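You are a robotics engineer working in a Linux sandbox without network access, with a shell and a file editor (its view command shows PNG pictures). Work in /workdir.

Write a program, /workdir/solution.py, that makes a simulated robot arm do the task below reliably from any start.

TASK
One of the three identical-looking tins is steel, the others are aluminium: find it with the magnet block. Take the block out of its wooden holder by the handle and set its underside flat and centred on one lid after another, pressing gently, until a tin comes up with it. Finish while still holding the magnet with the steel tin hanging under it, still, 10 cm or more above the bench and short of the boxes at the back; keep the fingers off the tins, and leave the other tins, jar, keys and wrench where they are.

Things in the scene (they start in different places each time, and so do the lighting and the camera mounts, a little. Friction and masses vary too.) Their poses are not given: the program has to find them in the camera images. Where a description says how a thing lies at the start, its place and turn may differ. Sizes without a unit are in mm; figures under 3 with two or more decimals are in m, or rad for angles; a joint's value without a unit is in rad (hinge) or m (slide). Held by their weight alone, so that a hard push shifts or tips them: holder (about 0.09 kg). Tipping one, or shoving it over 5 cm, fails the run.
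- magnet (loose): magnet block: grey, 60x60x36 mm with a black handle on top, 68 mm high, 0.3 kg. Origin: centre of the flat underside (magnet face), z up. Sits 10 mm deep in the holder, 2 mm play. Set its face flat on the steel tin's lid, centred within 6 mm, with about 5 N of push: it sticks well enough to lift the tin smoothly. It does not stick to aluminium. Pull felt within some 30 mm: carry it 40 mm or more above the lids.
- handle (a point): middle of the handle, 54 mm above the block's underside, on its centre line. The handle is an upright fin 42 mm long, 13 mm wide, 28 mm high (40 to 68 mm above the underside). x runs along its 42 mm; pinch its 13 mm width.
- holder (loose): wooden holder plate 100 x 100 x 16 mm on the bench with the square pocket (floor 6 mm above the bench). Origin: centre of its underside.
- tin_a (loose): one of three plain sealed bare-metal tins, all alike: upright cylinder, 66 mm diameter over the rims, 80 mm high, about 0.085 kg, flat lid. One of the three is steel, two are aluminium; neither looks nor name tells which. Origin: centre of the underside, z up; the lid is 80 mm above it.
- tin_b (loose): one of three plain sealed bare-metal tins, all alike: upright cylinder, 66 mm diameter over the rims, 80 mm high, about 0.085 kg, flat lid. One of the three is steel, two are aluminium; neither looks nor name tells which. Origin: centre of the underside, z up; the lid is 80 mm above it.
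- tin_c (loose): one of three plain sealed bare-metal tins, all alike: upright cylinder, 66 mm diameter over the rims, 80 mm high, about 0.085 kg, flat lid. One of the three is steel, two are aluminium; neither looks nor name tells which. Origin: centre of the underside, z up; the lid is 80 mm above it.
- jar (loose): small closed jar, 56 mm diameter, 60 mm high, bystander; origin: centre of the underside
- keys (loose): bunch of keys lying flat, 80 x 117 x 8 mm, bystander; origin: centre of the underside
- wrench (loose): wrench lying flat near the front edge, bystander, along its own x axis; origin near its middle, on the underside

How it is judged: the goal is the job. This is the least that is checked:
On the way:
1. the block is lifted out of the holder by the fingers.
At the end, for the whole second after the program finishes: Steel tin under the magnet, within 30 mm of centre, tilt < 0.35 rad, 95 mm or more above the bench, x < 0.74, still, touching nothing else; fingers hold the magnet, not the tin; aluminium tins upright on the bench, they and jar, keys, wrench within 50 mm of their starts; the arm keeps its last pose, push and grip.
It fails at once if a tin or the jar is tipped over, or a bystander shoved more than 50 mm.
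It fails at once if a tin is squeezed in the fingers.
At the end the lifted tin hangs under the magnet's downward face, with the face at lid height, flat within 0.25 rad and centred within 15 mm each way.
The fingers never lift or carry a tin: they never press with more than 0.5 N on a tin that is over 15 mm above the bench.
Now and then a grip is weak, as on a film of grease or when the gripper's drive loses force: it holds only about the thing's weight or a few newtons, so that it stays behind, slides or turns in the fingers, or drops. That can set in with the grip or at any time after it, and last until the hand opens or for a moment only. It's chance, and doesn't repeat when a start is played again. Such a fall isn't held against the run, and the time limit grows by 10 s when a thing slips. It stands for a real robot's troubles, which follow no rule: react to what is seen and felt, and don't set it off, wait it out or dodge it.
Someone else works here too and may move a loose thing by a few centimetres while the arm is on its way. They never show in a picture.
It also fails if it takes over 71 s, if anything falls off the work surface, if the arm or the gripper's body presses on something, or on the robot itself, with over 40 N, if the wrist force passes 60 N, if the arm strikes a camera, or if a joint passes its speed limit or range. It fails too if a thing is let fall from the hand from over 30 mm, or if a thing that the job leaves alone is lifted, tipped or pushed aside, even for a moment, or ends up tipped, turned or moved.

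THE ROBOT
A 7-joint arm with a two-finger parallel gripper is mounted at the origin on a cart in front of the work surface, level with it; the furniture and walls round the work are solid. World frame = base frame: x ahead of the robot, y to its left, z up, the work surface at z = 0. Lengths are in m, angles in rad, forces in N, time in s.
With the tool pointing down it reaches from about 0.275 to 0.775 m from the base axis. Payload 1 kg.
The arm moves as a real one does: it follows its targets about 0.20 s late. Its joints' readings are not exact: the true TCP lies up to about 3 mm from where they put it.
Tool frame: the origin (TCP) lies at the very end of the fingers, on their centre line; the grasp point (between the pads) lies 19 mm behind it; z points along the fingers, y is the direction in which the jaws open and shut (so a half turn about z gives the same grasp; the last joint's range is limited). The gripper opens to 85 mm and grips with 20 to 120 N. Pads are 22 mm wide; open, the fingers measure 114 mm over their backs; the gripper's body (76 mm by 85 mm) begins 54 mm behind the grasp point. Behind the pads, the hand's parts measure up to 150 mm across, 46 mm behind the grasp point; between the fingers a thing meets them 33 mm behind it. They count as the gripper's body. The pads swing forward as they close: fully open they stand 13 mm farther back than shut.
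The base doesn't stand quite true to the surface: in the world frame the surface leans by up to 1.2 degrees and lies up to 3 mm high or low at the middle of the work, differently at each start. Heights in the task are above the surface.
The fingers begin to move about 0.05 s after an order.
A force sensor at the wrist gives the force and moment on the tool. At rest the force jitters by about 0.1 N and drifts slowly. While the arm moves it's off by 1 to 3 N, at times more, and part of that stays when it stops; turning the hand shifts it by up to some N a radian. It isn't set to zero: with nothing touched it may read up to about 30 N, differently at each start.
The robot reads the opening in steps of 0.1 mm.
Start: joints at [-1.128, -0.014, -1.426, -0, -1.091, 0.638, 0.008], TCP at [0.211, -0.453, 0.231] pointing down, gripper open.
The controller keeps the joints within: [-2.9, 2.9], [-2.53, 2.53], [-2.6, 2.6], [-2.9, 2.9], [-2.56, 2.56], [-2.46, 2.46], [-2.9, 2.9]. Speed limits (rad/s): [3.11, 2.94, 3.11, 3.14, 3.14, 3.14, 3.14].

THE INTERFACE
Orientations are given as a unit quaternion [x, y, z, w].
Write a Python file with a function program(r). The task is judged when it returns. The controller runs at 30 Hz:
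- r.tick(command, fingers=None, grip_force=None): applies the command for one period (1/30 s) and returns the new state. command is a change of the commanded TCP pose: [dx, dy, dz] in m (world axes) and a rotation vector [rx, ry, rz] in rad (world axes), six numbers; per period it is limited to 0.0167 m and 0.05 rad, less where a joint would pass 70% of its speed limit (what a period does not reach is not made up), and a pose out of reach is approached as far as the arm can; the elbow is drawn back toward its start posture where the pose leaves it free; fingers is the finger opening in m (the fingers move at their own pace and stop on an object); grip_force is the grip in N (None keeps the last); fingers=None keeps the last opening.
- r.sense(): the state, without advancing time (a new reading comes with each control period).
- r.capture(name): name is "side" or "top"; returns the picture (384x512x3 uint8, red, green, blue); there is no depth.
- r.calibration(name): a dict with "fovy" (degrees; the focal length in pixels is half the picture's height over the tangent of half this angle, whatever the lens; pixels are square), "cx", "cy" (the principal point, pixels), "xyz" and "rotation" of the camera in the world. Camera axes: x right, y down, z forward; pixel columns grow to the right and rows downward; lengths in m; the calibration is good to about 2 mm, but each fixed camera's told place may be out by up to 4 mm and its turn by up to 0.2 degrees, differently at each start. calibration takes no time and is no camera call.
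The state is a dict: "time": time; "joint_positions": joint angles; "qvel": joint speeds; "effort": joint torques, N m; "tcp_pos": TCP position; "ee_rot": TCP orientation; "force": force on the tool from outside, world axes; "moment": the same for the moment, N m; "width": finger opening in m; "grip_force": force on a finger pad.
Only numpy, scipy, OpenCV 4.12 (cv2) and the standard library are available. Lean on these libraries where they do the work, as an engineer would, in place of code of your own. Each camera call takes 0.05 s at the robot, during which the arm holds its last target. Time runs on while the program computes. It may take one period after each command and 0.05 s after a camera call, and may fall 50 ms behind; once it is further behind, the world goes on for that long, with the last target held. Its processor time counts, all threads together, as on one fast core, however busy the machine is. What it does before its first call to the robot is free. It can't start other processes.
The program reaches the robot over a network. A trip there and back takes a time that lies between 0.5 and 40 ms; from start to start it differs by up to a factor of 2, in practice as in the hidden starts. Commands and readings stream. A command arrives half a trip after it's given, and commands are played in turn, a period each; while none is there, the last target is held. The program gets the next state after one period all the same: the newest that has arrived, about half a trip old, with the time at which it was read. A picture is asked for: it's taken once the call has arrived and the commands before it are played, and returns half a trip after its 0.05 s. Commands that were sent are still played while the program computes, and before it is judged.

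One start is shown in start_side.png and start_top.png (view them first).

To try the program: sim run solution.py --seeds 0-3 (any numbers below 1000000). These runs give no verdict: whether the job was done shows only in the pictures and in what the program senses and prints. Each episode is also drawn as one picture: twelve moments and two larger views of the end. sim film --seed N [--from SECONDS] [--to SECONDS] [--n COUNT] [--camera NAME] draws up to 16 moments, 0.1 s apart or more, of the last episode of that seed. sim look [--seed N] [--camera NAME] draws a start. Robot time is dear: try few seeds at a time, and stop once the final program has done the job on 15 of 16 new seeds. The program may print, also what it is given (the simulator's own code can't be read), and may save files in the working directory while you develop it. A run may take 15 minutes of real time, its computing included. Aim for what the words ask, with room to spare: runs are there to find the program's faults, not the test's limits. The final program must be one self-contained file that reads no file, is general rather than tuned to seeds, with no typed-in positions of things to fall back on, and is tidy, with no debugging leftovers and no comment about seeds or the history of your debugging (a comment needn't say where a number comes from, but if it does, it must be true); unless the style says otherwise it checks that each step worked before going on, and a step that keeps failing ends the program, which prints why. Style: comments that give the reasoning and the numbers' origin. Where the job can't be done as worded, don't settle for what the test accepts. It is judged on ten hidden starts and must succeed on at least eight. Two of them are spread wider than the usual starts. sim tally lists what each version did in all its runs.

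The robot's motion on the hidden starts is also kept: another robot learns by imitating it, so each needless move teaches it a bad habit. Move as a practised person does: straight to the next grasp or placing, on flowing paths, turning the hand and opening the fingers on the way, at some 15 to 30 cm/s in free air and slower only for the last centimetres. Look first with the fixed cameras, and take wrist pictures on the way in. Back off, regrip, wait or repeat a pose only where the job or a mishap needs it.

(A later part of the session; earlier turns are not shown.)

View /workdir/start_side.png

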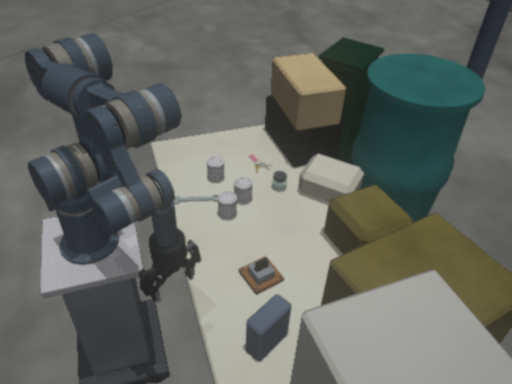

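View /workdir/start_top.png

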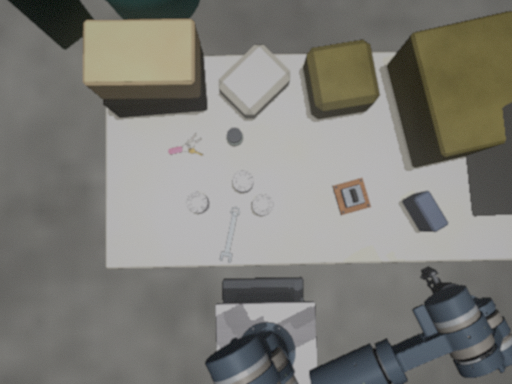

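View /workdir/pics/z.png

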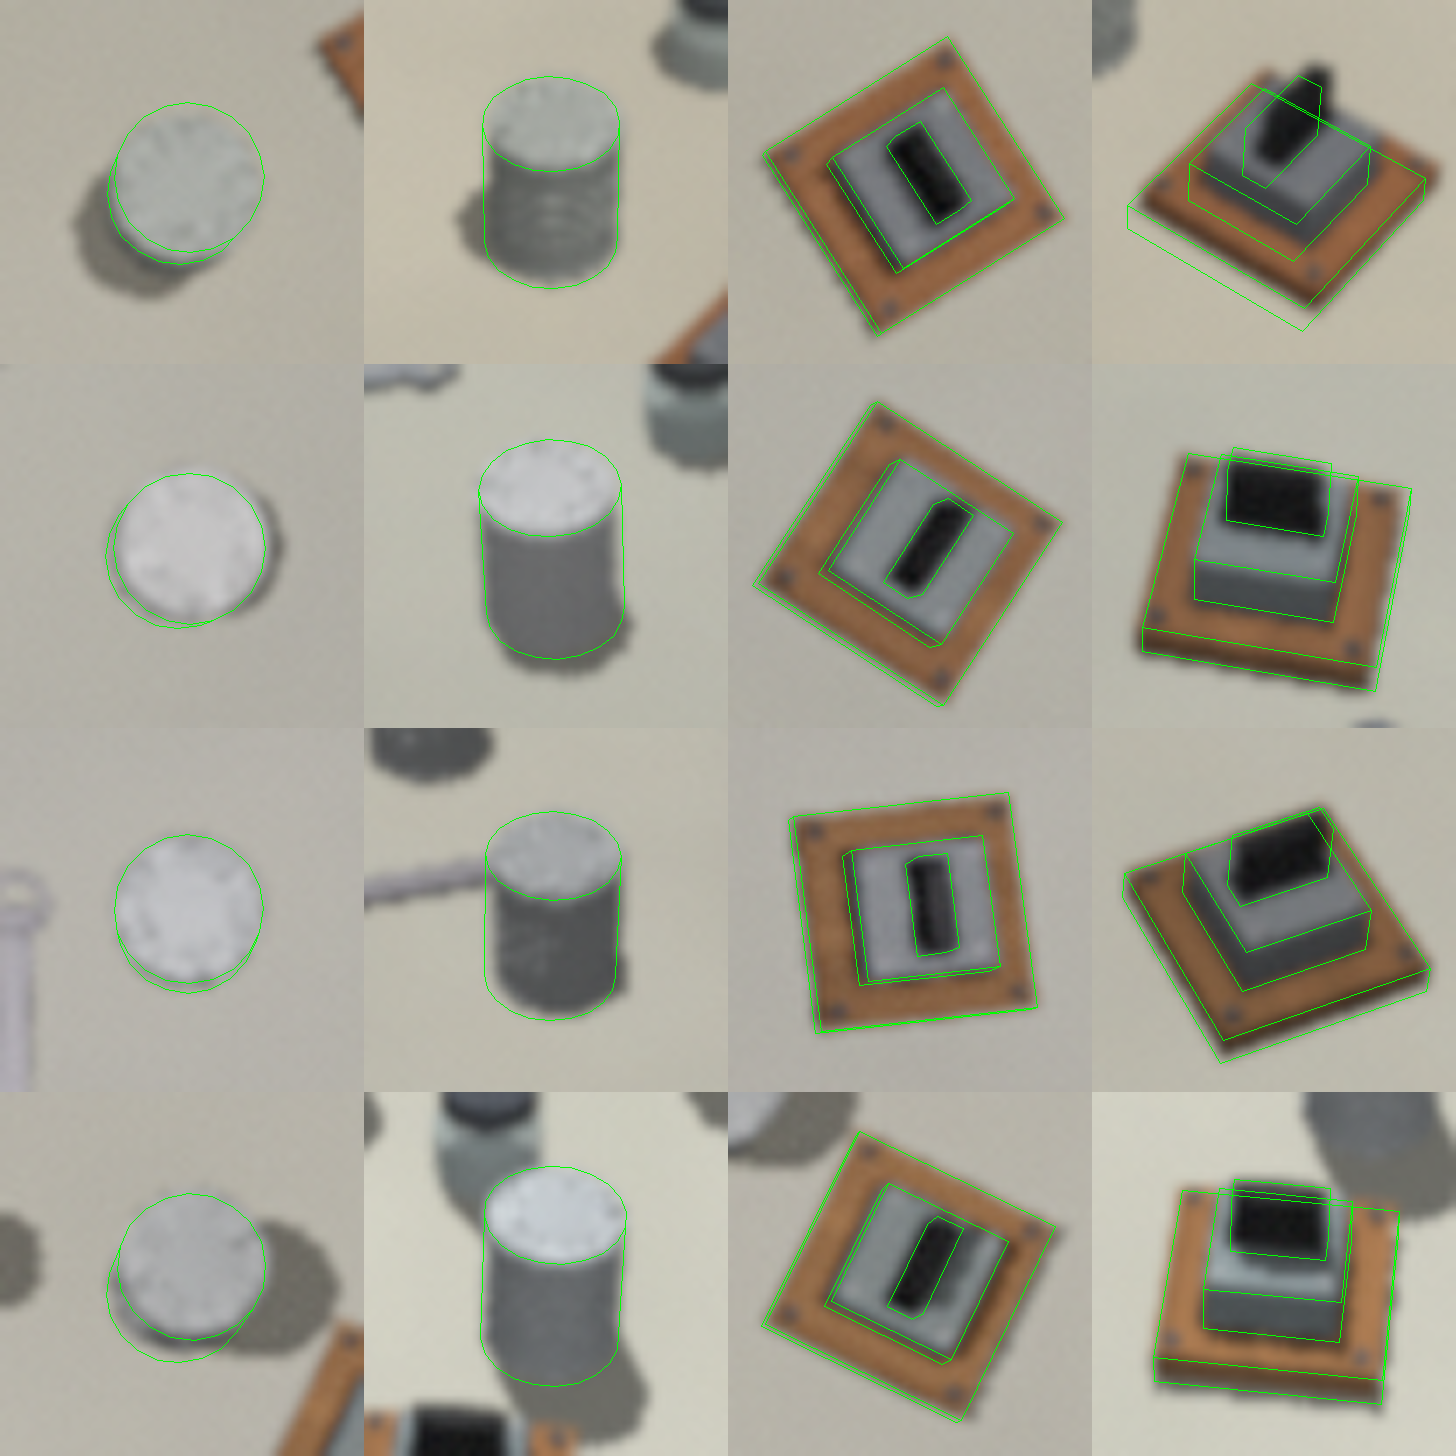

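```bash
cd /workdir; cat > rec.py <<'E'

# ---- development recorder ----
import pickle as _pk, time as _tm
class _Rec:
    def __init__(s,r): s.r=r; s.log=[]; s.pics=[]; s.cal={n:r.calibration(n) for n in('top','side')}
    def tick(s,c,fingers=None,grip_force=None):
        st=s.r.tick(c,fingers,grip_force); s.log.append((np.array(c),fingers,st)); return st
    def sense(s): return s.r.sense()
    def calibration(s,n): return s.r.calibration(n)
    def capture(s,n):
        im=s.r.capture(n); s.pics.append((n,im,s.r.sense(),len(s.log))); return im
_prog=program
def program(r):
    rr=_Rec(r)
    try: _prog(rr)
    finally:
        name='/workdir/data/r_%d.pkl'%int(_tm.time()*1000)
        print(name,'t=%.1f'%r.sense()['time'])
        _pk.dump(dict(log=rr.log,pics=rr.pics,cal=rr.cal),open(name,'wb'))
E
cat > p_exp.py <<'E'

def program(r):
    top,side=[View(r.capture(n),r.calibration(n)) for n in('top','side')]
    T=sorted([t for _,t in find_tins(top)[:3]],key=lambda t:t[1])
    T=[np.r_[fit([top],lambda p:placed(TIN,np.r_[p,0]),t[:2])[0],0] for t in T]
    s,x,y,a=find_holder(top)
    def dark(a):return top.light[top.mask(placed(BLOCK[2:],np.array([x,y,.006]),a))].mean()
    a=min([a,a-np.pi/2],key=dark)
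    p,e=fit([top],lambda p:placed(HOLDER,np.r_[p[:2],0],p[2])+placed(SEATED,np.r_[p[:2],.006],p[2]),[x,y,a],noise=.03)
    print(T,p)
    st=r.sense(); cmd=st['tcp_pos'].copy()
    want=Rotation.from_euler('z',p[2])*Rotation.from_euler('x',np.pi)
    rot=(want*Rotation.from_quat(st['ee_rot']).inv()).as_rotvec()
    def go(g,T,rot=np.zeros(3),f=None):
        nonlocal cmd,st
        d=np.r_[g-cmd,rot];n=int(T*30);s=np.diff((1-np.cos(np.linspace(0,np.pi,n+1)))/2)
        for k in s: st=r.tick(d*k,f,80)
        cmd=np.array(g)
    def wait(n,f=None):
        nonlocal st
        for _ in range(n): st=r.tick(np.zeros(6),f)
    def pics(): r.capture('side');r.capture('top')
    go(np.r_[p[:2],.125],2.2,rot,0.04);pics();wait(8);pics()
    go(np.r_[p[:2],.054],.8);wait(10);pics();wait(20,0.0);pics();print(st['tcp_pos']-cmd,st['width'])
    h=.054-.006
    go(np.r_[p[:2],.135+h],1.);wait(8);pics()
    for t in T:
        go(np.r_[t[:2],.135+h],1.3);pics();wait(8);pics()
        go(np.r_[t[:2],.092+h],.7);wait(6)
        f0=st['force'][2]
        for _ in range(120):
            st=r.tick([0,0,-.008/30,0,0,0]);cmd[2]-=.008/30
            if st['force'][2]-f0>2.5:break
        print('touch',st['tcp_pos'],cmd,st['time']);wait(12);print(st['force'][2]-f0);pics()
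        go(np.r_[t[:2],.135+h],.8);pics();wait(8);pics()
        v=View(r.capture('side'),r.calibration('side'))
        m=v.mask(placed(TIN,t))&~v.mask(placed(TIN,t+UP*.055),2)
        fr=(v.hue[m]>.045).mean();print('still there',fr)
        if fr<.4: break
    go(np.r_[t[:2],.21+h],.9);wait(10);pics()
E
cat p_vision.py p_exp.py rec.py > dev.py; sim run dev.py --seeds 2-3
```

```text
seed 2: ran (15.43 s)
  peaks (forces smoothed over 0.04 s; joint_speed as a share of its limit): {'wrist_N': 22.34, 'joint_speed': 0.18}
  printed:
    [array([ 0.6124594 , -0.12362022,  0.        ]), array([0.56471679, 0.09817826, 0.        ]), array([0.54762434, 0.29573155, 0.        ])] [ 0.52631771 -0.21752547 -0.49223595]
    [ 0.00046454 -0.00034595  0.00096677] 0.010794999999999999
    touch [ 0.61259853 -0.12405517  0.13068544] [ 0.6124594  -0.12362022  0.12826667] 10.7167
    12.71717616457189
    still there 0.0
    /workdir/data/r_1799216986861.pkl t=14.1
seed 3: ran (15.47 s, 0.06 s of it while the program computed)
  peaks (forces smoothed over 0.04 s; joint_speed as a share of its limit): {'wrist_N': 20.9, 'joint_speed': 0.21}
  printed:
    [array([0.47708777, 0.02314959, 0.        ]), array([0.46348459, 0.21400877, 0.        ]), array([0.45742301, 0.34532778, 0.        ])] [ 0.50867514 -0.265801    0.0962021 ]
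    [ 0.00048793 -0.00042892  0.00092099] 0.010668
    touch [0.47719219 0.02275496 0.13017489] [0.47708777 0.02314959 0.12773333] 10.7917
    15.406177908172745
    still there 0.0
    /workdir/data/r_1799216968447.pkl t=14.2
seed 2 drawn, picture: /workdir/pics/film_6_2.png
seed 3 drawn, picture: /workdir/pics/film_6_3.png
2 run
```

```bash
cd /workdir; cat > pl.py <<'E'
import pickle,sys,numpy as np,cv2
def plot(f,t0=0,t1=99,out='pics/pl.png'):
    d=pickle.load(open(f,'rb'));L=d['log']
    t=np.array([l[2]['time'] for l in L]);P=np.array([l[2]['tcp_pos'] for l in L]);F=np.array([l[2]['force'] for l in L]);M=np.array([l[2]['moment'] for l in L])
    C=np.cumsum([l[0][:3] for l in L],0)+P[0];m=(t>=t0)&(t<=t1)
    V=np.linalg.norm(np.gradient(P,axis=0),axis=1)/np.maximum(np.gradient(t),1e-2)
    S=[('z',np.c_[P[:,2],C[:,2]]),('speed',V[:,None]),('F',F-F[0]),('M',M-M[0]),('w',np.array([[l[2]['width']] for l in L])),('grip',np.array([[l[2]['grip_force']] for l in L]))]
    ims=[]
    for n,Y in S:
        H=380 if n=='F' else 170
        im=np.full((H,1500,3),255,np.uint8);Y=Y[m];lo,hi=Y.min(),Y.max()+1e-9;tt=t[m];X=(tt-tt[0])/(tt[-1]-tt[0])*1490
        for s in np.arange(np.ceil(tt[0]),tt[-1]):
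            x=int((s-tt[0])/(tt[-1]-tt[0])*1490);cv2.line(im,(x,0),(x,H),(220,220,220));cv2.putText(im,'%d'%s,(x,H-2),0,.4,(0,0,0))
        for k in range(Y.shape[1]): cv2.polylines(im,[np.c_[X,H-10-(Y[:,k]-lo)/(hi-lo)*(H-20)].astype(np.int32)],False,[(0,0,255),(0,160,0),(255,0,0)][k],1,16)
        cv2.putText(im,'%s %.3f..%.3f'%(n,lo,hi),(5,15),0,.5,(0,0,0));im[-1]=0;ims.append(im)
    cv2.imwrite(out,np.vstack(ims))
if __name__=='__main__': plot(sys.argv[1],*map(float,sys.argv[2:]))
E
python3 pl.py data/r_1799216986861.pkl
python3 - <<'E'
import pickle,numpy as np,cv2
np.set_printoptions(precision=4,suppress=True,linewidth=170)
rows=[]
for f in('data/r_1799216986861.pkl','data/r_1799216968447.pkl'):
    d=pickle.load(open('/workdir/'+f,'rb'));L=d['log'];C=np.cumsum([l[0][:3] for l in L],0)+L[0][2]['tcp_pos']
    for c,l in zip(C,L):
        s=l[2]
        if 8.9<s['time']<12.3: print('%.3f %.4f %.4f'%(s['time'],c[2],s['tcp_pos'][2]),np.round(s['force']-L[0][2]['force'],2),np.round(s['moment']-L[0][2]['moment'],3),s['width'])
    print()
    S=[p[1][110:320,190:370,::-1] for p in d['pics'] if p[0]=='side'];print(len(S))
    S=[S[i] for i in(1,3,4,5,6,7,8,9,10,12)]
    rows+=[np.hstack(S[:5]),np.hstack(S[5:])]
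cv2.imwrite('/workdir/pics/z.png',cv2.resize(np.vstack(rows),None,fx=2.2,fy=2.2,interpolation=cv2.INTER_CUBIC))
E
```

View /workdir/pics/pl.png

View /workdir/pics/z.png

View /workdir/pics/film_6_2.png

```text
8.917 0.1438 0.1618 [-0.22  0.33 -3.5 ] [ 0.181  0.157 -0.04 ] 0.010668
8.950 0.1421 0.1583 [-0.52  0.3  -3.7 ] [ 0.18   0.144 -0.048] 0.010668
8.983 0.1410 0.1551 [-0.2   0.08 -3.14] [ 0.185  0.147 -0.05 ] 0.010668
9.017 0.1403 0.1522 [-0.51  0.17 -3.3 ] [ 0.187  0.141 -0.048] 0.010668
9.050 0.1400 0.1496 [ 0.21 -0.09 -3.21] [ 0.189  0.14  -0.049] 0.010668
9.083 0.1400 0.1474 [ 0.36  0.16 -3.36] [ 0.147  0.092 -0.049] 0.010668
9.117 0.1400 0.1455 [ 0.63  0.11 -2.9 ] [ 0.154  0.066 -0.035] 0.010668
9.150 0.1400 0.1441 [ 0.58 -0.33 -3.02] [ 0.18   0.135 -0.051] 0.010668
9.183 0.1400 0.1430 [ 0.42  0.32 -3.14] [ 0.183  0.149 -0.044] 0.010668
9.217 0.1400 0.1423 [ 0.28  0.37 -3.13] [ 0.178  0.147 -0.041] 0.010668
9.250 0.1400 0.1419 [ 0.28  0.35 -2.67] [ 0.176  0.15  -0.045] 0.010668
9.283 0.1397 0.1417 [ 0.27  0.   -2.64] [ 0.173  0.155 -0.046] 0.010668
9.317 0.1395 0.1416 [-0.09  0.12 -2.52] [ 0.16   0.167 -0.059] 0.010668
9.350 0.1392 0.1415 [ 0.3   0.37 -2.41] [ 0.159  0.165 -0.048] 0.010668
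9.383 0.1389 0.1414 [-0.21  0.07 -2.11] [ 0.165  0.168 -0.041] 0.010668
9.417 0.1387 0.1414 [-0.2   0.23 -2.33] [ 0.176  0.16  -0.046] 0.010668
9.450 0.1384 0.1413 [ 0.01  0.47 -2.45] [ 0.187  0.168 -0.043] 0.010668
9.483 0.1381 0.1411 [-0.13  0.5  -2.25] [ 0.194  0.166 -0.044] 0.010668
9.517 0.1379 0.1409 [-0.15  0.23 -1.95] [ 0.189  0.16  -0.045] 0.010668
9.550 0.1376 0.1406 [ 0.1   0.44 -2.3 ] [ 0.191  0.16  -0.046] 0.010668
9.583 0.1373 0.1402 [ 0.34  0.21 -2.29] [ 0.188  0.152 -0.045] 0.010668
9.617 0.1371 0.1398 [ 0.01  0.3  -2.39] [ 0.194  0.154 -0.042] 0.010668
9.650 0.1368 0.1394 [ 0.29  0.08 -2.1 ] [ 0.189  0.154 -0.045] 0.010668
9.683 0.1365 0.1390 [ 0.43  0.32 -2.16] [ 0.184  0.158 -0.045] 0.010668
9.717 0.1363 0.1386 [ 0.52  0.28 -1.81] [ 0.187  0.156 -0.038] 0.010668
9.750 0.1360 0.1383 [ 0.25  0.22 -2.03] [ 0.184  0.156 -0.045] 0.010668
9.783 0.1357 0.1380 [-0.01  0.27 -2.22] [ 0.187  0.151 -0.045] 0.010668
9.817 0.1355 0.1377 [-0.07  0.38 -2.67] [ 0.188  0.152 -0.051] 0.010668
9.850 0.1352 0.1375 [ 0.1   0.31 -2.17] [ 0.188  0.155 -0.048] 0.010668
9.883 0.1349 0.1372 [ 0.21  0.52 -2.37] [ 0.19   0.146 -0.047] 0.010668
9.917 0.1347 0.1370 [ 0.06  0.   -2.27] [ 0.183  0.157 -0.049] 0.010668
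9.950 0.1344 0.1367 [ 0.05  0.43 -2.37] [ 0.19   0.15  -0.046] 0.010668
9.983 0.1341 0.1365 [-0.11  0.35 -2.12] [ 0.191  0.159 -0.043] 0.010668
10.017 0.1339 0.1362 [ 0.03  0.34 -2.22] [ 0.193  0.145 -0.038] 0.010668
10.050 0.1336 0.1359 [ 0.2   0.23 -1.8 ] [ 0.19   0.159 -0.04 ] 0.010668
10.083 0.1333 0.1357 [ 0.22  0.33 -1.95] [ 0.196  0.155 -0.046] 0.010668
10.117 0.1331 0.1354 [ 0.3   0.12 -2.45] [ 0.184  0.157 -0.038] 0.010668
10.150 0.1328 0.1351 [ 0.15  0.26 -2.33] [ 0.189  0.151 -0.046] 0.010668
10.183 0.1325 0.1349 [-0.1  -0.06 -2.16] [ 0.188  0.151 -0.047] 0.010668
10.217 0.1323 0.1345 [ 0.18  0.3  -3.97] [ 0.19   0.14  -0.048] 0.010668
10.250 0.1320 0.1342 [ 0.21 -0.12 -3.95] [ 0.188  0.131 -0.049] 0.010668
10.283 0.1317 0.1338 [ 0.26  0.38 -3.82] [ 0.185  0.142 -0.049] 0.010668
10.317 0.1315 0.1335 [ 0.35  0.36 -4.44] [ 0.193  0.137 -0.047] 0.010668
10.350 0.1312 0.1332 [-0.01  0.31 -4.1 ] [ 0.195  0.137 -0.047] 0.010668
10.383 0.1309 0.1329 [ 0.02  0.75 -3.77] [ 0.196  0.131 -0.041] 0.010668
10.417 0.1307 0.1327 [-0.07  0.42 -3.79] [ 0.193  0.144 -0.044] 0.010668
10.450 0.1304 0.1325 [ 0.12  0.35 -3.88] [ 0.183  0.13  -0.043] 0.010668
10.483 0.1301 0.1322 [ 0.08  0.27 -3.97] [ 0.189  0.129 -0.043] 0.010668
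10.517 0.1299 0.1320 [ 0.32  0.36 -4.15] [ 0.192  0.133 -0.052] 0.010668
10.550 0.1296 0.1318 [ 0.22  0.54 -4.09] [ 0.191  0.142 -0.047] 0.010668
10.583 0.1293 0.1316 [ 0.46 -0.07 -4.03] [ 0.192  0.137 -0.051] 0.010668
10.617 0.1291 0.1313 [ 0.27  0.41 -4.03] [ 0.248  0.108 -0.049] 0.010668
10.650 0.1288 0.1311 [ 0.4   0.57 -4.12] [ 0.223  0.122 -0.042] 0.010668
10.683 0.1285 0.1308 [ 0.11  0.45 -4.13] [ 0.182  0.144 -0.048] 0.010668
10.717 0.1283 0.1307 [-0.26 -0.27  1.94] [ 0.028  0.28  -0.045] 0.010668
10.750 0.1283 0.1307 [-0.64 -0.51  2.54] [-0.01   0.386 -0.035] 0.010668
10.783 0.1283 0.1307 [-1.02 -0.45  2.99] [ 0.008  0.431 -0.043] 0.010668
10.817 0.1283 0.1307 [-0.82 -0.37  2.82] [ 0.131  0.425 -0.035] 0.010668
10.850 0.1283 0.1306 [-1.37 -0.6   5.52] [ 0.1    0.523 -0.031] 0.010668
10.883 0.1283 0.1306 [-2.31 -0.93  8.69] [ 0.049  0.623 -0.037] 0.010794999999999999
10.917 0.1283 0.1306 [-2.15 -0.93  9.45] [ 0.035  0.636 -0.036] 0.010794999999999999
10.950 0.1283 0.1306 [-2.12 -0.83  9.54] [ 0.033  0.638 -0.035] 0.010794999999999999
10.983 0.1283 0.1306 [-2.08 -0.71  9.31] [ 0.032  0.643 -0.036] 0.010794999999999999
11.017 0.1283 0.1306 [-2.29 -0.84  9.4 ] [ 0.032  0.642 -0.033] 0.010794999999999999
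11.050 0.1283 0.1306 [-2.03 -0.77  9.31] [ 0.036  0.644 -0.037] 0.010794999999999999
11.083 0.1283 0.1306 [-2.41 -0.98  9.96] [ 0.003  0.725 -0.04 ] 0.010794999999999999
11.117 0.1283 0.1306 [-2.67 -0.82 10.04] [-0.01   0.758 -0.038] 0.010794999999999999
11.308 0.1285 0.1306 [-2.48 -0.98 10.36] [-0.007  0.749 -0.038] 0.010794999999999999
11.342 0.1292 0.1306 [-2.6  -0.83  9.86] [-0.007  0.755 -0.037] 0.010794999999999999
11.375 0.1304 0.1306 [-2.6  -0.84  9.98] [-0.012  0.749 -0.035] 0.010794999999999999
11.408 0.1319 0.1306 [-2.61 -0.81 10.16] [-0.01   0.755 -0.039] 0.010794999999999999
11.442 0.1339 0.1306 [-2.57 -1.16  9.9 ] [-0.002  0.755 -0.032] 0.010794999999999999
11.475 0.1363 0.1306 [-2.75 -1.22 10.17] [-0.004  0.763 -0.045] 0.010794999999999999
11.508 0.1390 0.1306 [-2.64 -0.87 10.18] [-0.008  0.754 -0.029] 0.010794999999999999
11.542 0.1420 0.1306 [-2.51 -0.86 10.17] [-0.005  0.759 -0.035] 0.010794999999999999
11.575 0.1452 0.1306 [-2.4  -1.08 10.13] [-0.004  0.759 -0.036] 0.010794999999999999
11.608 0.1486 0.1307 [-1.22 -0.13  3.82] [ 0.106  0.415 -0.037] 0.010668
11.642 0.1521 0.1309 [ 0.19  0.49 -5.12] [ 0.152  0.116 -0.042] 0.010668
11.675 0.1556 0.1316 [ 0.24  0.04 -4.6 ] [ 0.186  0.056 -0.043] 0.010668
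11.708 0.1592 0.1328 [ 0.14  0.55 -4.63] [ 0.183  0.146 -0.032] 0.010668
11.742 0.1627 0.1348 [-0.3   0.89 -4.79] [ 0.196  0.2   -0.044] 0.010668
11.775 0.1661 0.1375 [-0.2   0.64 -4.69] [ 0.199  0.194 -0.04 ] 0.010668
11.808 0.1693 0.1411 [ 0.09 -0.06 -4.15] [ 0.196  0.176 -0.049] 0.010668
11.842 0.1723 0.1453 [ 0.41 -0.34 -4.47] [ 0.189  0.139 -0.047] 0.010668
11.875 0.1750 0.1499 [ 0.78  0.03 -3.98] [ 0.194  0.122 -0.044] 0.010668
11.908 0.1774 0.1546 [ 0.6   0.56 -3.69] [ 0.179  0.118 -0.042] 0.010668
11.942 0.1793 0.1591 [ 0.84  0.01 -3.13] [ 0.186  0.113 -0.04 ] 0.010668
11.975 0.1809 0.1635 [ 0.79  0.69 -3.05] [ 0.181  0.12  -0.043] 0.010668
12.008 0.1821 0.1674 [ 0.06  0.14 -3.08] [ 0.195  0.119 -0.046] 0.010668
12.042 0.1828 0.1708 [ 0.13  0.36 -3.62] [ 0.195  0.131 -0.045] 0.010668
12.075 0.1830 0.1738 [ 0.39  0.65 -3.69] [ 0.195  0.123 -0.044] 0.010668
12.267 0.1830 0.1821 [ 0.56  0.02 -3.57] [ 0.194  0.127 -0.043] 0.010668

13
8.925 0.1437 0.1621 [ 0.14 -0.41 -2.99] [-0.002 -0.006 -0.054] 0.010668
8.958 0.1421 0.1588 [ 0.52 -0.04 -3.22] [ 0.001 -0.008 -0.054] 0.010668
8.992 0.1409 0.1556 [ 0.39 -0.18 -3.13] [ 0.008 -0.007 -0.06 ] 0.010668
9.025 0.1402 0.1526 [ 0.38  0.33 -3.39] [-0.    -0.007 -0.052] 0.010668
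9.058 0.1400 0.1499 [-0.14  0.6  -3.62] [ 0.006 -0.007 -0.052] 0.010668
9.092 0.1400 0.1476 [-0.1   0.44 -3.31] [ 0.029 -0.003 -0.05 ] 0.010668
9.125 0.1400 0.1456 [ 0.12 -0.26 -3.42] [ 0.015 -0.046 -0.056] 0.010668
9.158 0.1400 0.1441 [-0.02 -0.01 -3.13] [-0.004 -0.001 -0.053] 0.010668
9.192 0.1400 0.1429 [-0.39 -0.16 -2.5 ] [-0.001  0.004 -0.051] 0.010668
9.225 0.1400 0.1422 [-0.31  0.19 -2.78] [ 0.005  0.004 -0.053] 0.010668
9.258 0.1400 0.1417 [-0.61  0.18 -2.34] [ 0.007  0.015 -0.059] 0.010668
9.292 0.1397 0.1415 [-0.64 -0.05 -2.3 ] [ 0.003  0.01  -0.055] 0.010668
9.325 0.1395 0.1414 [-0.67 -0.04 -2.28] [ 0.008  0.011 -0.055] 0.010668
9.358 0.1392 0.1414 [-0.54  0.06 -2.11] [ 0.021  0.014 -0.055] 0.010668
9.392 0.1389 0.1414 [-0.64  0.02 -2.42] [ 0.017  0.015 -0.049] 0.010668
9.425 0.1387 0.1413 [-0.8   0.11 -2.16] [ 0.006  0.032 -0.051] 0.010668
9.458 0.1384 0.1411 [-0.75 -0.02 -2.16] [-0.001  0.034 -0.052] 0.010668
9.492 0.1381 0.1410 [-0.55 -0.06 -2.3 ] [ 0.002  0.024 -0.049] 0.010668
9.525 0.1379 0.1407 [-0.46 -0.25 -1.98] [ 0.01   0.019 -0.05 ] 0.010668
9.558 0.1376 0.1404 [-0.39 -0.39 -1.75] [ 0.003  0.022 -0.057] 0.010668
9.592 0.1373 0.1401 [-0.74 -0.15 -1.9 ] [ 0.005  0.019 -0.047] 0.010668
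9.625 0.1371 0.1396 [-0.38  0.23 -2.13] [ 0.007  0.024 -0.052] 0.010668
9.658 0.1368 0.1393 [-0.45  0.08 -2.17] [ 0.007  0.015 -0.058] 0.010668
9.692 0.1365 0.1389 [-0.45 -0.03 -2.18] [ 0.005  0.016 -0.054] 0.010668
9.725 0.1363 0.1386 [-0.49 -0.02 -2.12] [ 0.001  0.017 -0.051] 0.010668
9.758 0.1360 0.1383 [-0.29  0.1  -1.93] [ 0.004  0.017 -0.056] 0.010668
9.792 0.1357 0.1380 [-0.52  0.24 -2.11] [ 0.008  0.013 -0.055] 0.010668
9.825 0.1355 0.1377 [-0.44  0.06 -2.25] [ 0.01   0.015 -0.053] 0.010668
9.858 0.1352 0.1375 [-0.71  0.02 -2.19] [ 0.006  0.016 -0.05 ] 0.010668
9.892 0.1349 0.1372 [-0.41 -0.07 -1.99] [ 0.004  0.012 -0.057] 0.010668
9.925 0.1347 0.1370 [-0.22  0.02 -2.06] [ 0.008  0.014 -0.042] 0.010668
9.958 0.1344 0.1367 [-0.51 -0.05 -2.17] [ 0.005  0.017 -0.055] 0.010668
9.992 0.1341 0.1364 [-0.51 -0.   -2.53] [ 0.005  0.016 -0.045] 0.010668
10.025 0.1339 0.1362 [-0.46  0.12 -2.11] [ 0.004  0.015 -0.054] 0.010668
10.058 0.1336 0.1359 [-0.54  0.3  -2.04] [ 0.001  0.016 -0.05 ] 0.010668
10.092 0.1333 0.1356 [-0.4   0.18 -2.  ] [ 0.011  0.023 -0.053] 0.010668
10.125 0.1331 0.1354 [-0.4   0.24 -2.15] [ 0.005  0.019 -0.052] 0.010668
10.158 0.1328 0.1351 [-0.31  0.13 -2.26] [ 0.003  0.012 -0.058] 0.010668
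10.192 0.1325 0.1348 [-0.42  0.2  -2.12] [ 0.001  0.014 -0.053] 0.010668
10.225 0.1323 0.1345 [-0.17  0.1  -1.92] [ 0.002  0.017 -0.057] 0.010668
10.258 0.1320 0.1343 [-0.29 -0.38 -3.66] [ 0.014  0.004 -0.052] 0.010668
10.292 0.1317 0.1339 [-0.14 -0.35 -3.48] [ 0.006 -0.021 -0.055] 0.010668
10.325 0.1315 0.1336 [-0.66 -0.04 -3.84] [ 0.004 -0.011 -0.057] 0.010668
10.358 0.1312 0.1333 [-0.42 -0.28 -3.79] [ 0.003 -0.003 -0.06 ] 0.010668
10.392 0.1309 0.1330 [-0.48  0.27 -3.83] [ 0.002 -0.004 -0.054] 0.010668
10.425 0.1307 0.1327 [-0.48  0.41 -3.74] [ 0.112 -0.007 -0.051] 0.010668
10.458 0.1304 0.1325 [-0.81 -0.15 -3.69] [-0.011 -0.015 -0.058] 0.010668
10.492 0.1301 0.1322 [-0.94 -0.09 -3.45] [-0.004 -0.01  -0.061] 0.010668
10.525 0.1299 0.1320 [-0.56  0.2  -3.84] [ 0.001 -0.012 -0.05 ] 0.010668
10.558 0.1296 0.1318 [-0.37  0.41 -3.68] [-0.001 -0.009 -0.05 ] 0.010668
10.592 0.1293 0.1315 [-0.53  0.2  -3.78] [ 0.01  -0.009 -0.056] 0.010668
10.625 0.1291 0.1313 [-0.37  0.07 -4.25] [ 0.003 -0.008 -0.053] 0.010668
10.658 0.1288 0.1311 [-0.42 -0.01 -3.73] [-0.001 -0.003 -0.048] 0.010668
10.692 0.1285 0.1308 [-0.31  0.02 -3.67] [-0.005 -0.003 -0.052] 0.010668
10.725 0.1283 0.1305 [-0.    0.04 -4.25] [ 0.002 -0.007 -0.043] 0.010668
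10.758 0.1280 0.1303 [-0.36  0.14 -4.08] [ 0.001 -0.006 -0.052] 0.010668
10.792 0.1277 0.1302 [-2.14 -0.53  5.83] [-0.122  0.289 -0.046] 0.010668
10.825 0.1277 0.1302 [-2.06  0.05  5.15] [ 0.096  0.303 -0.035] 0.010668
10.858 0.1277 0.1302 [-2.04  0.27  5.  ] [ 0.108  0.367 -0.045] 0.010668
10.892 0.1277 0.1302 [-2.54  0.11  6.82] [ 0.092  0.456 -0.039] 0.010668
10.925 0.1277 0.1302 [-3.53  0.04 11.25] [ 0.066  0.588 -0.042] 0.010668
10.958 0.1277 0.1302 [-3.8 -0.1 12.7] [ 0.056  0.647 -0.041] 0.010668
10.992 0.1277 0.1302 [-3.69 -0.08 12.52] [ 0.051  0.669 -0.045] 0.010668
11.025 0.1277 0.1301 [-3.81 -0.07 12.68] [ 0.058  0.689 -0.039] 0.010668
11.058 0.1277 0.1302 [-4.07 -0.   12.87] [ 0.045  0.705 -0.043] 0.010668
11.092 0.1277 0.1302 [-3.92 -0.04 12.67] [ 0.051  0.714 -0.031] 0.010668
11.125 0.1277 0.1302 [-3.84  0.05 12.84] [ 0.052  0.726 -0.043] 0.010668
11.158 0.1277 0.1302 [-3.92 -0.06 12.81] [ 0.05   0.736 -0.045] 0.010668
11.192 0.1277 0.1302 [-3.91  0.22 13.07] [ 0.054  0.741 -0.044] 0.010668
11.375 0.1280 0.1302 [-4.16  0.01 12.95] [ 0.046  0.772 -0.046] 0.010668
11.408 0.1287 0.1302 [-3.96  0.04 13.08] [ 0.049  0.765 -0.043] 0.010668
11.442 0.1298 0.1302 [-4.05 -0.14 12.8 ] [ 0.05  0.77 -0.04] 0.010668
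11.475 0.1314 0.1302 [-4.12  0.05 12.95] [ 0.051  0.766 -0.041] 0.010668
11.508 0.1334 0.1302 [-4.2  -0.12 12.9 ] [ 0.048  0.771 -0.03 ] 0.010668
11.542 0.1358 0.1302 [-4.12 -0.3  13.08] [ 0.044  0.769 -0.041] 0.010668
11.575 0.1385 0.1302 [-4.28 -0.08 12.96] [ 0.053  0.769 -0.037] 0.010668
11.608 0.1415 0.1302 [-4.07 -0.04 13.1 ] [ 0.05   0.77  -0.046] 0.010668
11.642 0.1448 0.1302 [-3.9  -0.03 12.7 ] [ 0.057  0.74  -0.042] 0.010668
11.675 0.1482 0.1302 [-1.77 -0.08  0.77] [ 0.053  0.223 -0.052] 0.010668
11.708 0.1518 0.1305 [ 0.    0.28 -3.98] [-0.039 -0.055 -0.053] 0.010668
11.742 0.1554 0.1313 [ 0.39  0.54 -5.16] [ 0.    -0.087 -0.057] 0.010668
11.775 0.1590 0.1327 [-0.68 -0.16 -5.15] [-0.007  0.01  -0.056] 0.010668
11.808 0.1625 0.1351 [-1.72  0.39 -5.68] [-0.     0.077 -0.047] 0.010668
11.842 0.1659 0.1383 [-0.8   0.67 -5.52] [-0.004  0.076 -0.049] 0.010668
11.875 0.1692 0.1423 [-0.07  0.41 -4.42] [-0.007  0.024 -0.052] 0.010668
11.908 0.1722 0.1467 [ 0.51 -0.29 -3.91] [ 0.005 -0.017 -0.05 ] 0.010668
11.942 0.1749 0.1513 [ 0.23  0.81 -3.89] [ 0.004 -0.041 -0.053] 0.010668
11.975 0.1773 0.1559 [-0.18  0.44 -4.39] [-0.002 -0.032 -0.052] 0.010668
12.008 0.1793 0.1602 [ 0.28  0.02 -4.27] [ 0.012 -0.024 -0.054] 0.010668
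12.042 0.1809 0.1642 [-0.15  0.04 -3.77] [ 0.006 -0.021 -0.049] 0.010668
12.075 0.1821 0.1678 [-0.07 -0.42 -3.76] [ 0.    -0.016 -0.051] 0.010668
12.108 0.1828 0.1711 [-0.19  0.1  -2.86] [ 0.004 -0.015 -0.045] 0.010668
12.142 0.1830 0.1739 [ 0.08  0.08 -2.93] [ 0.    -0.005 -0.05 ] 0.010668

13
```

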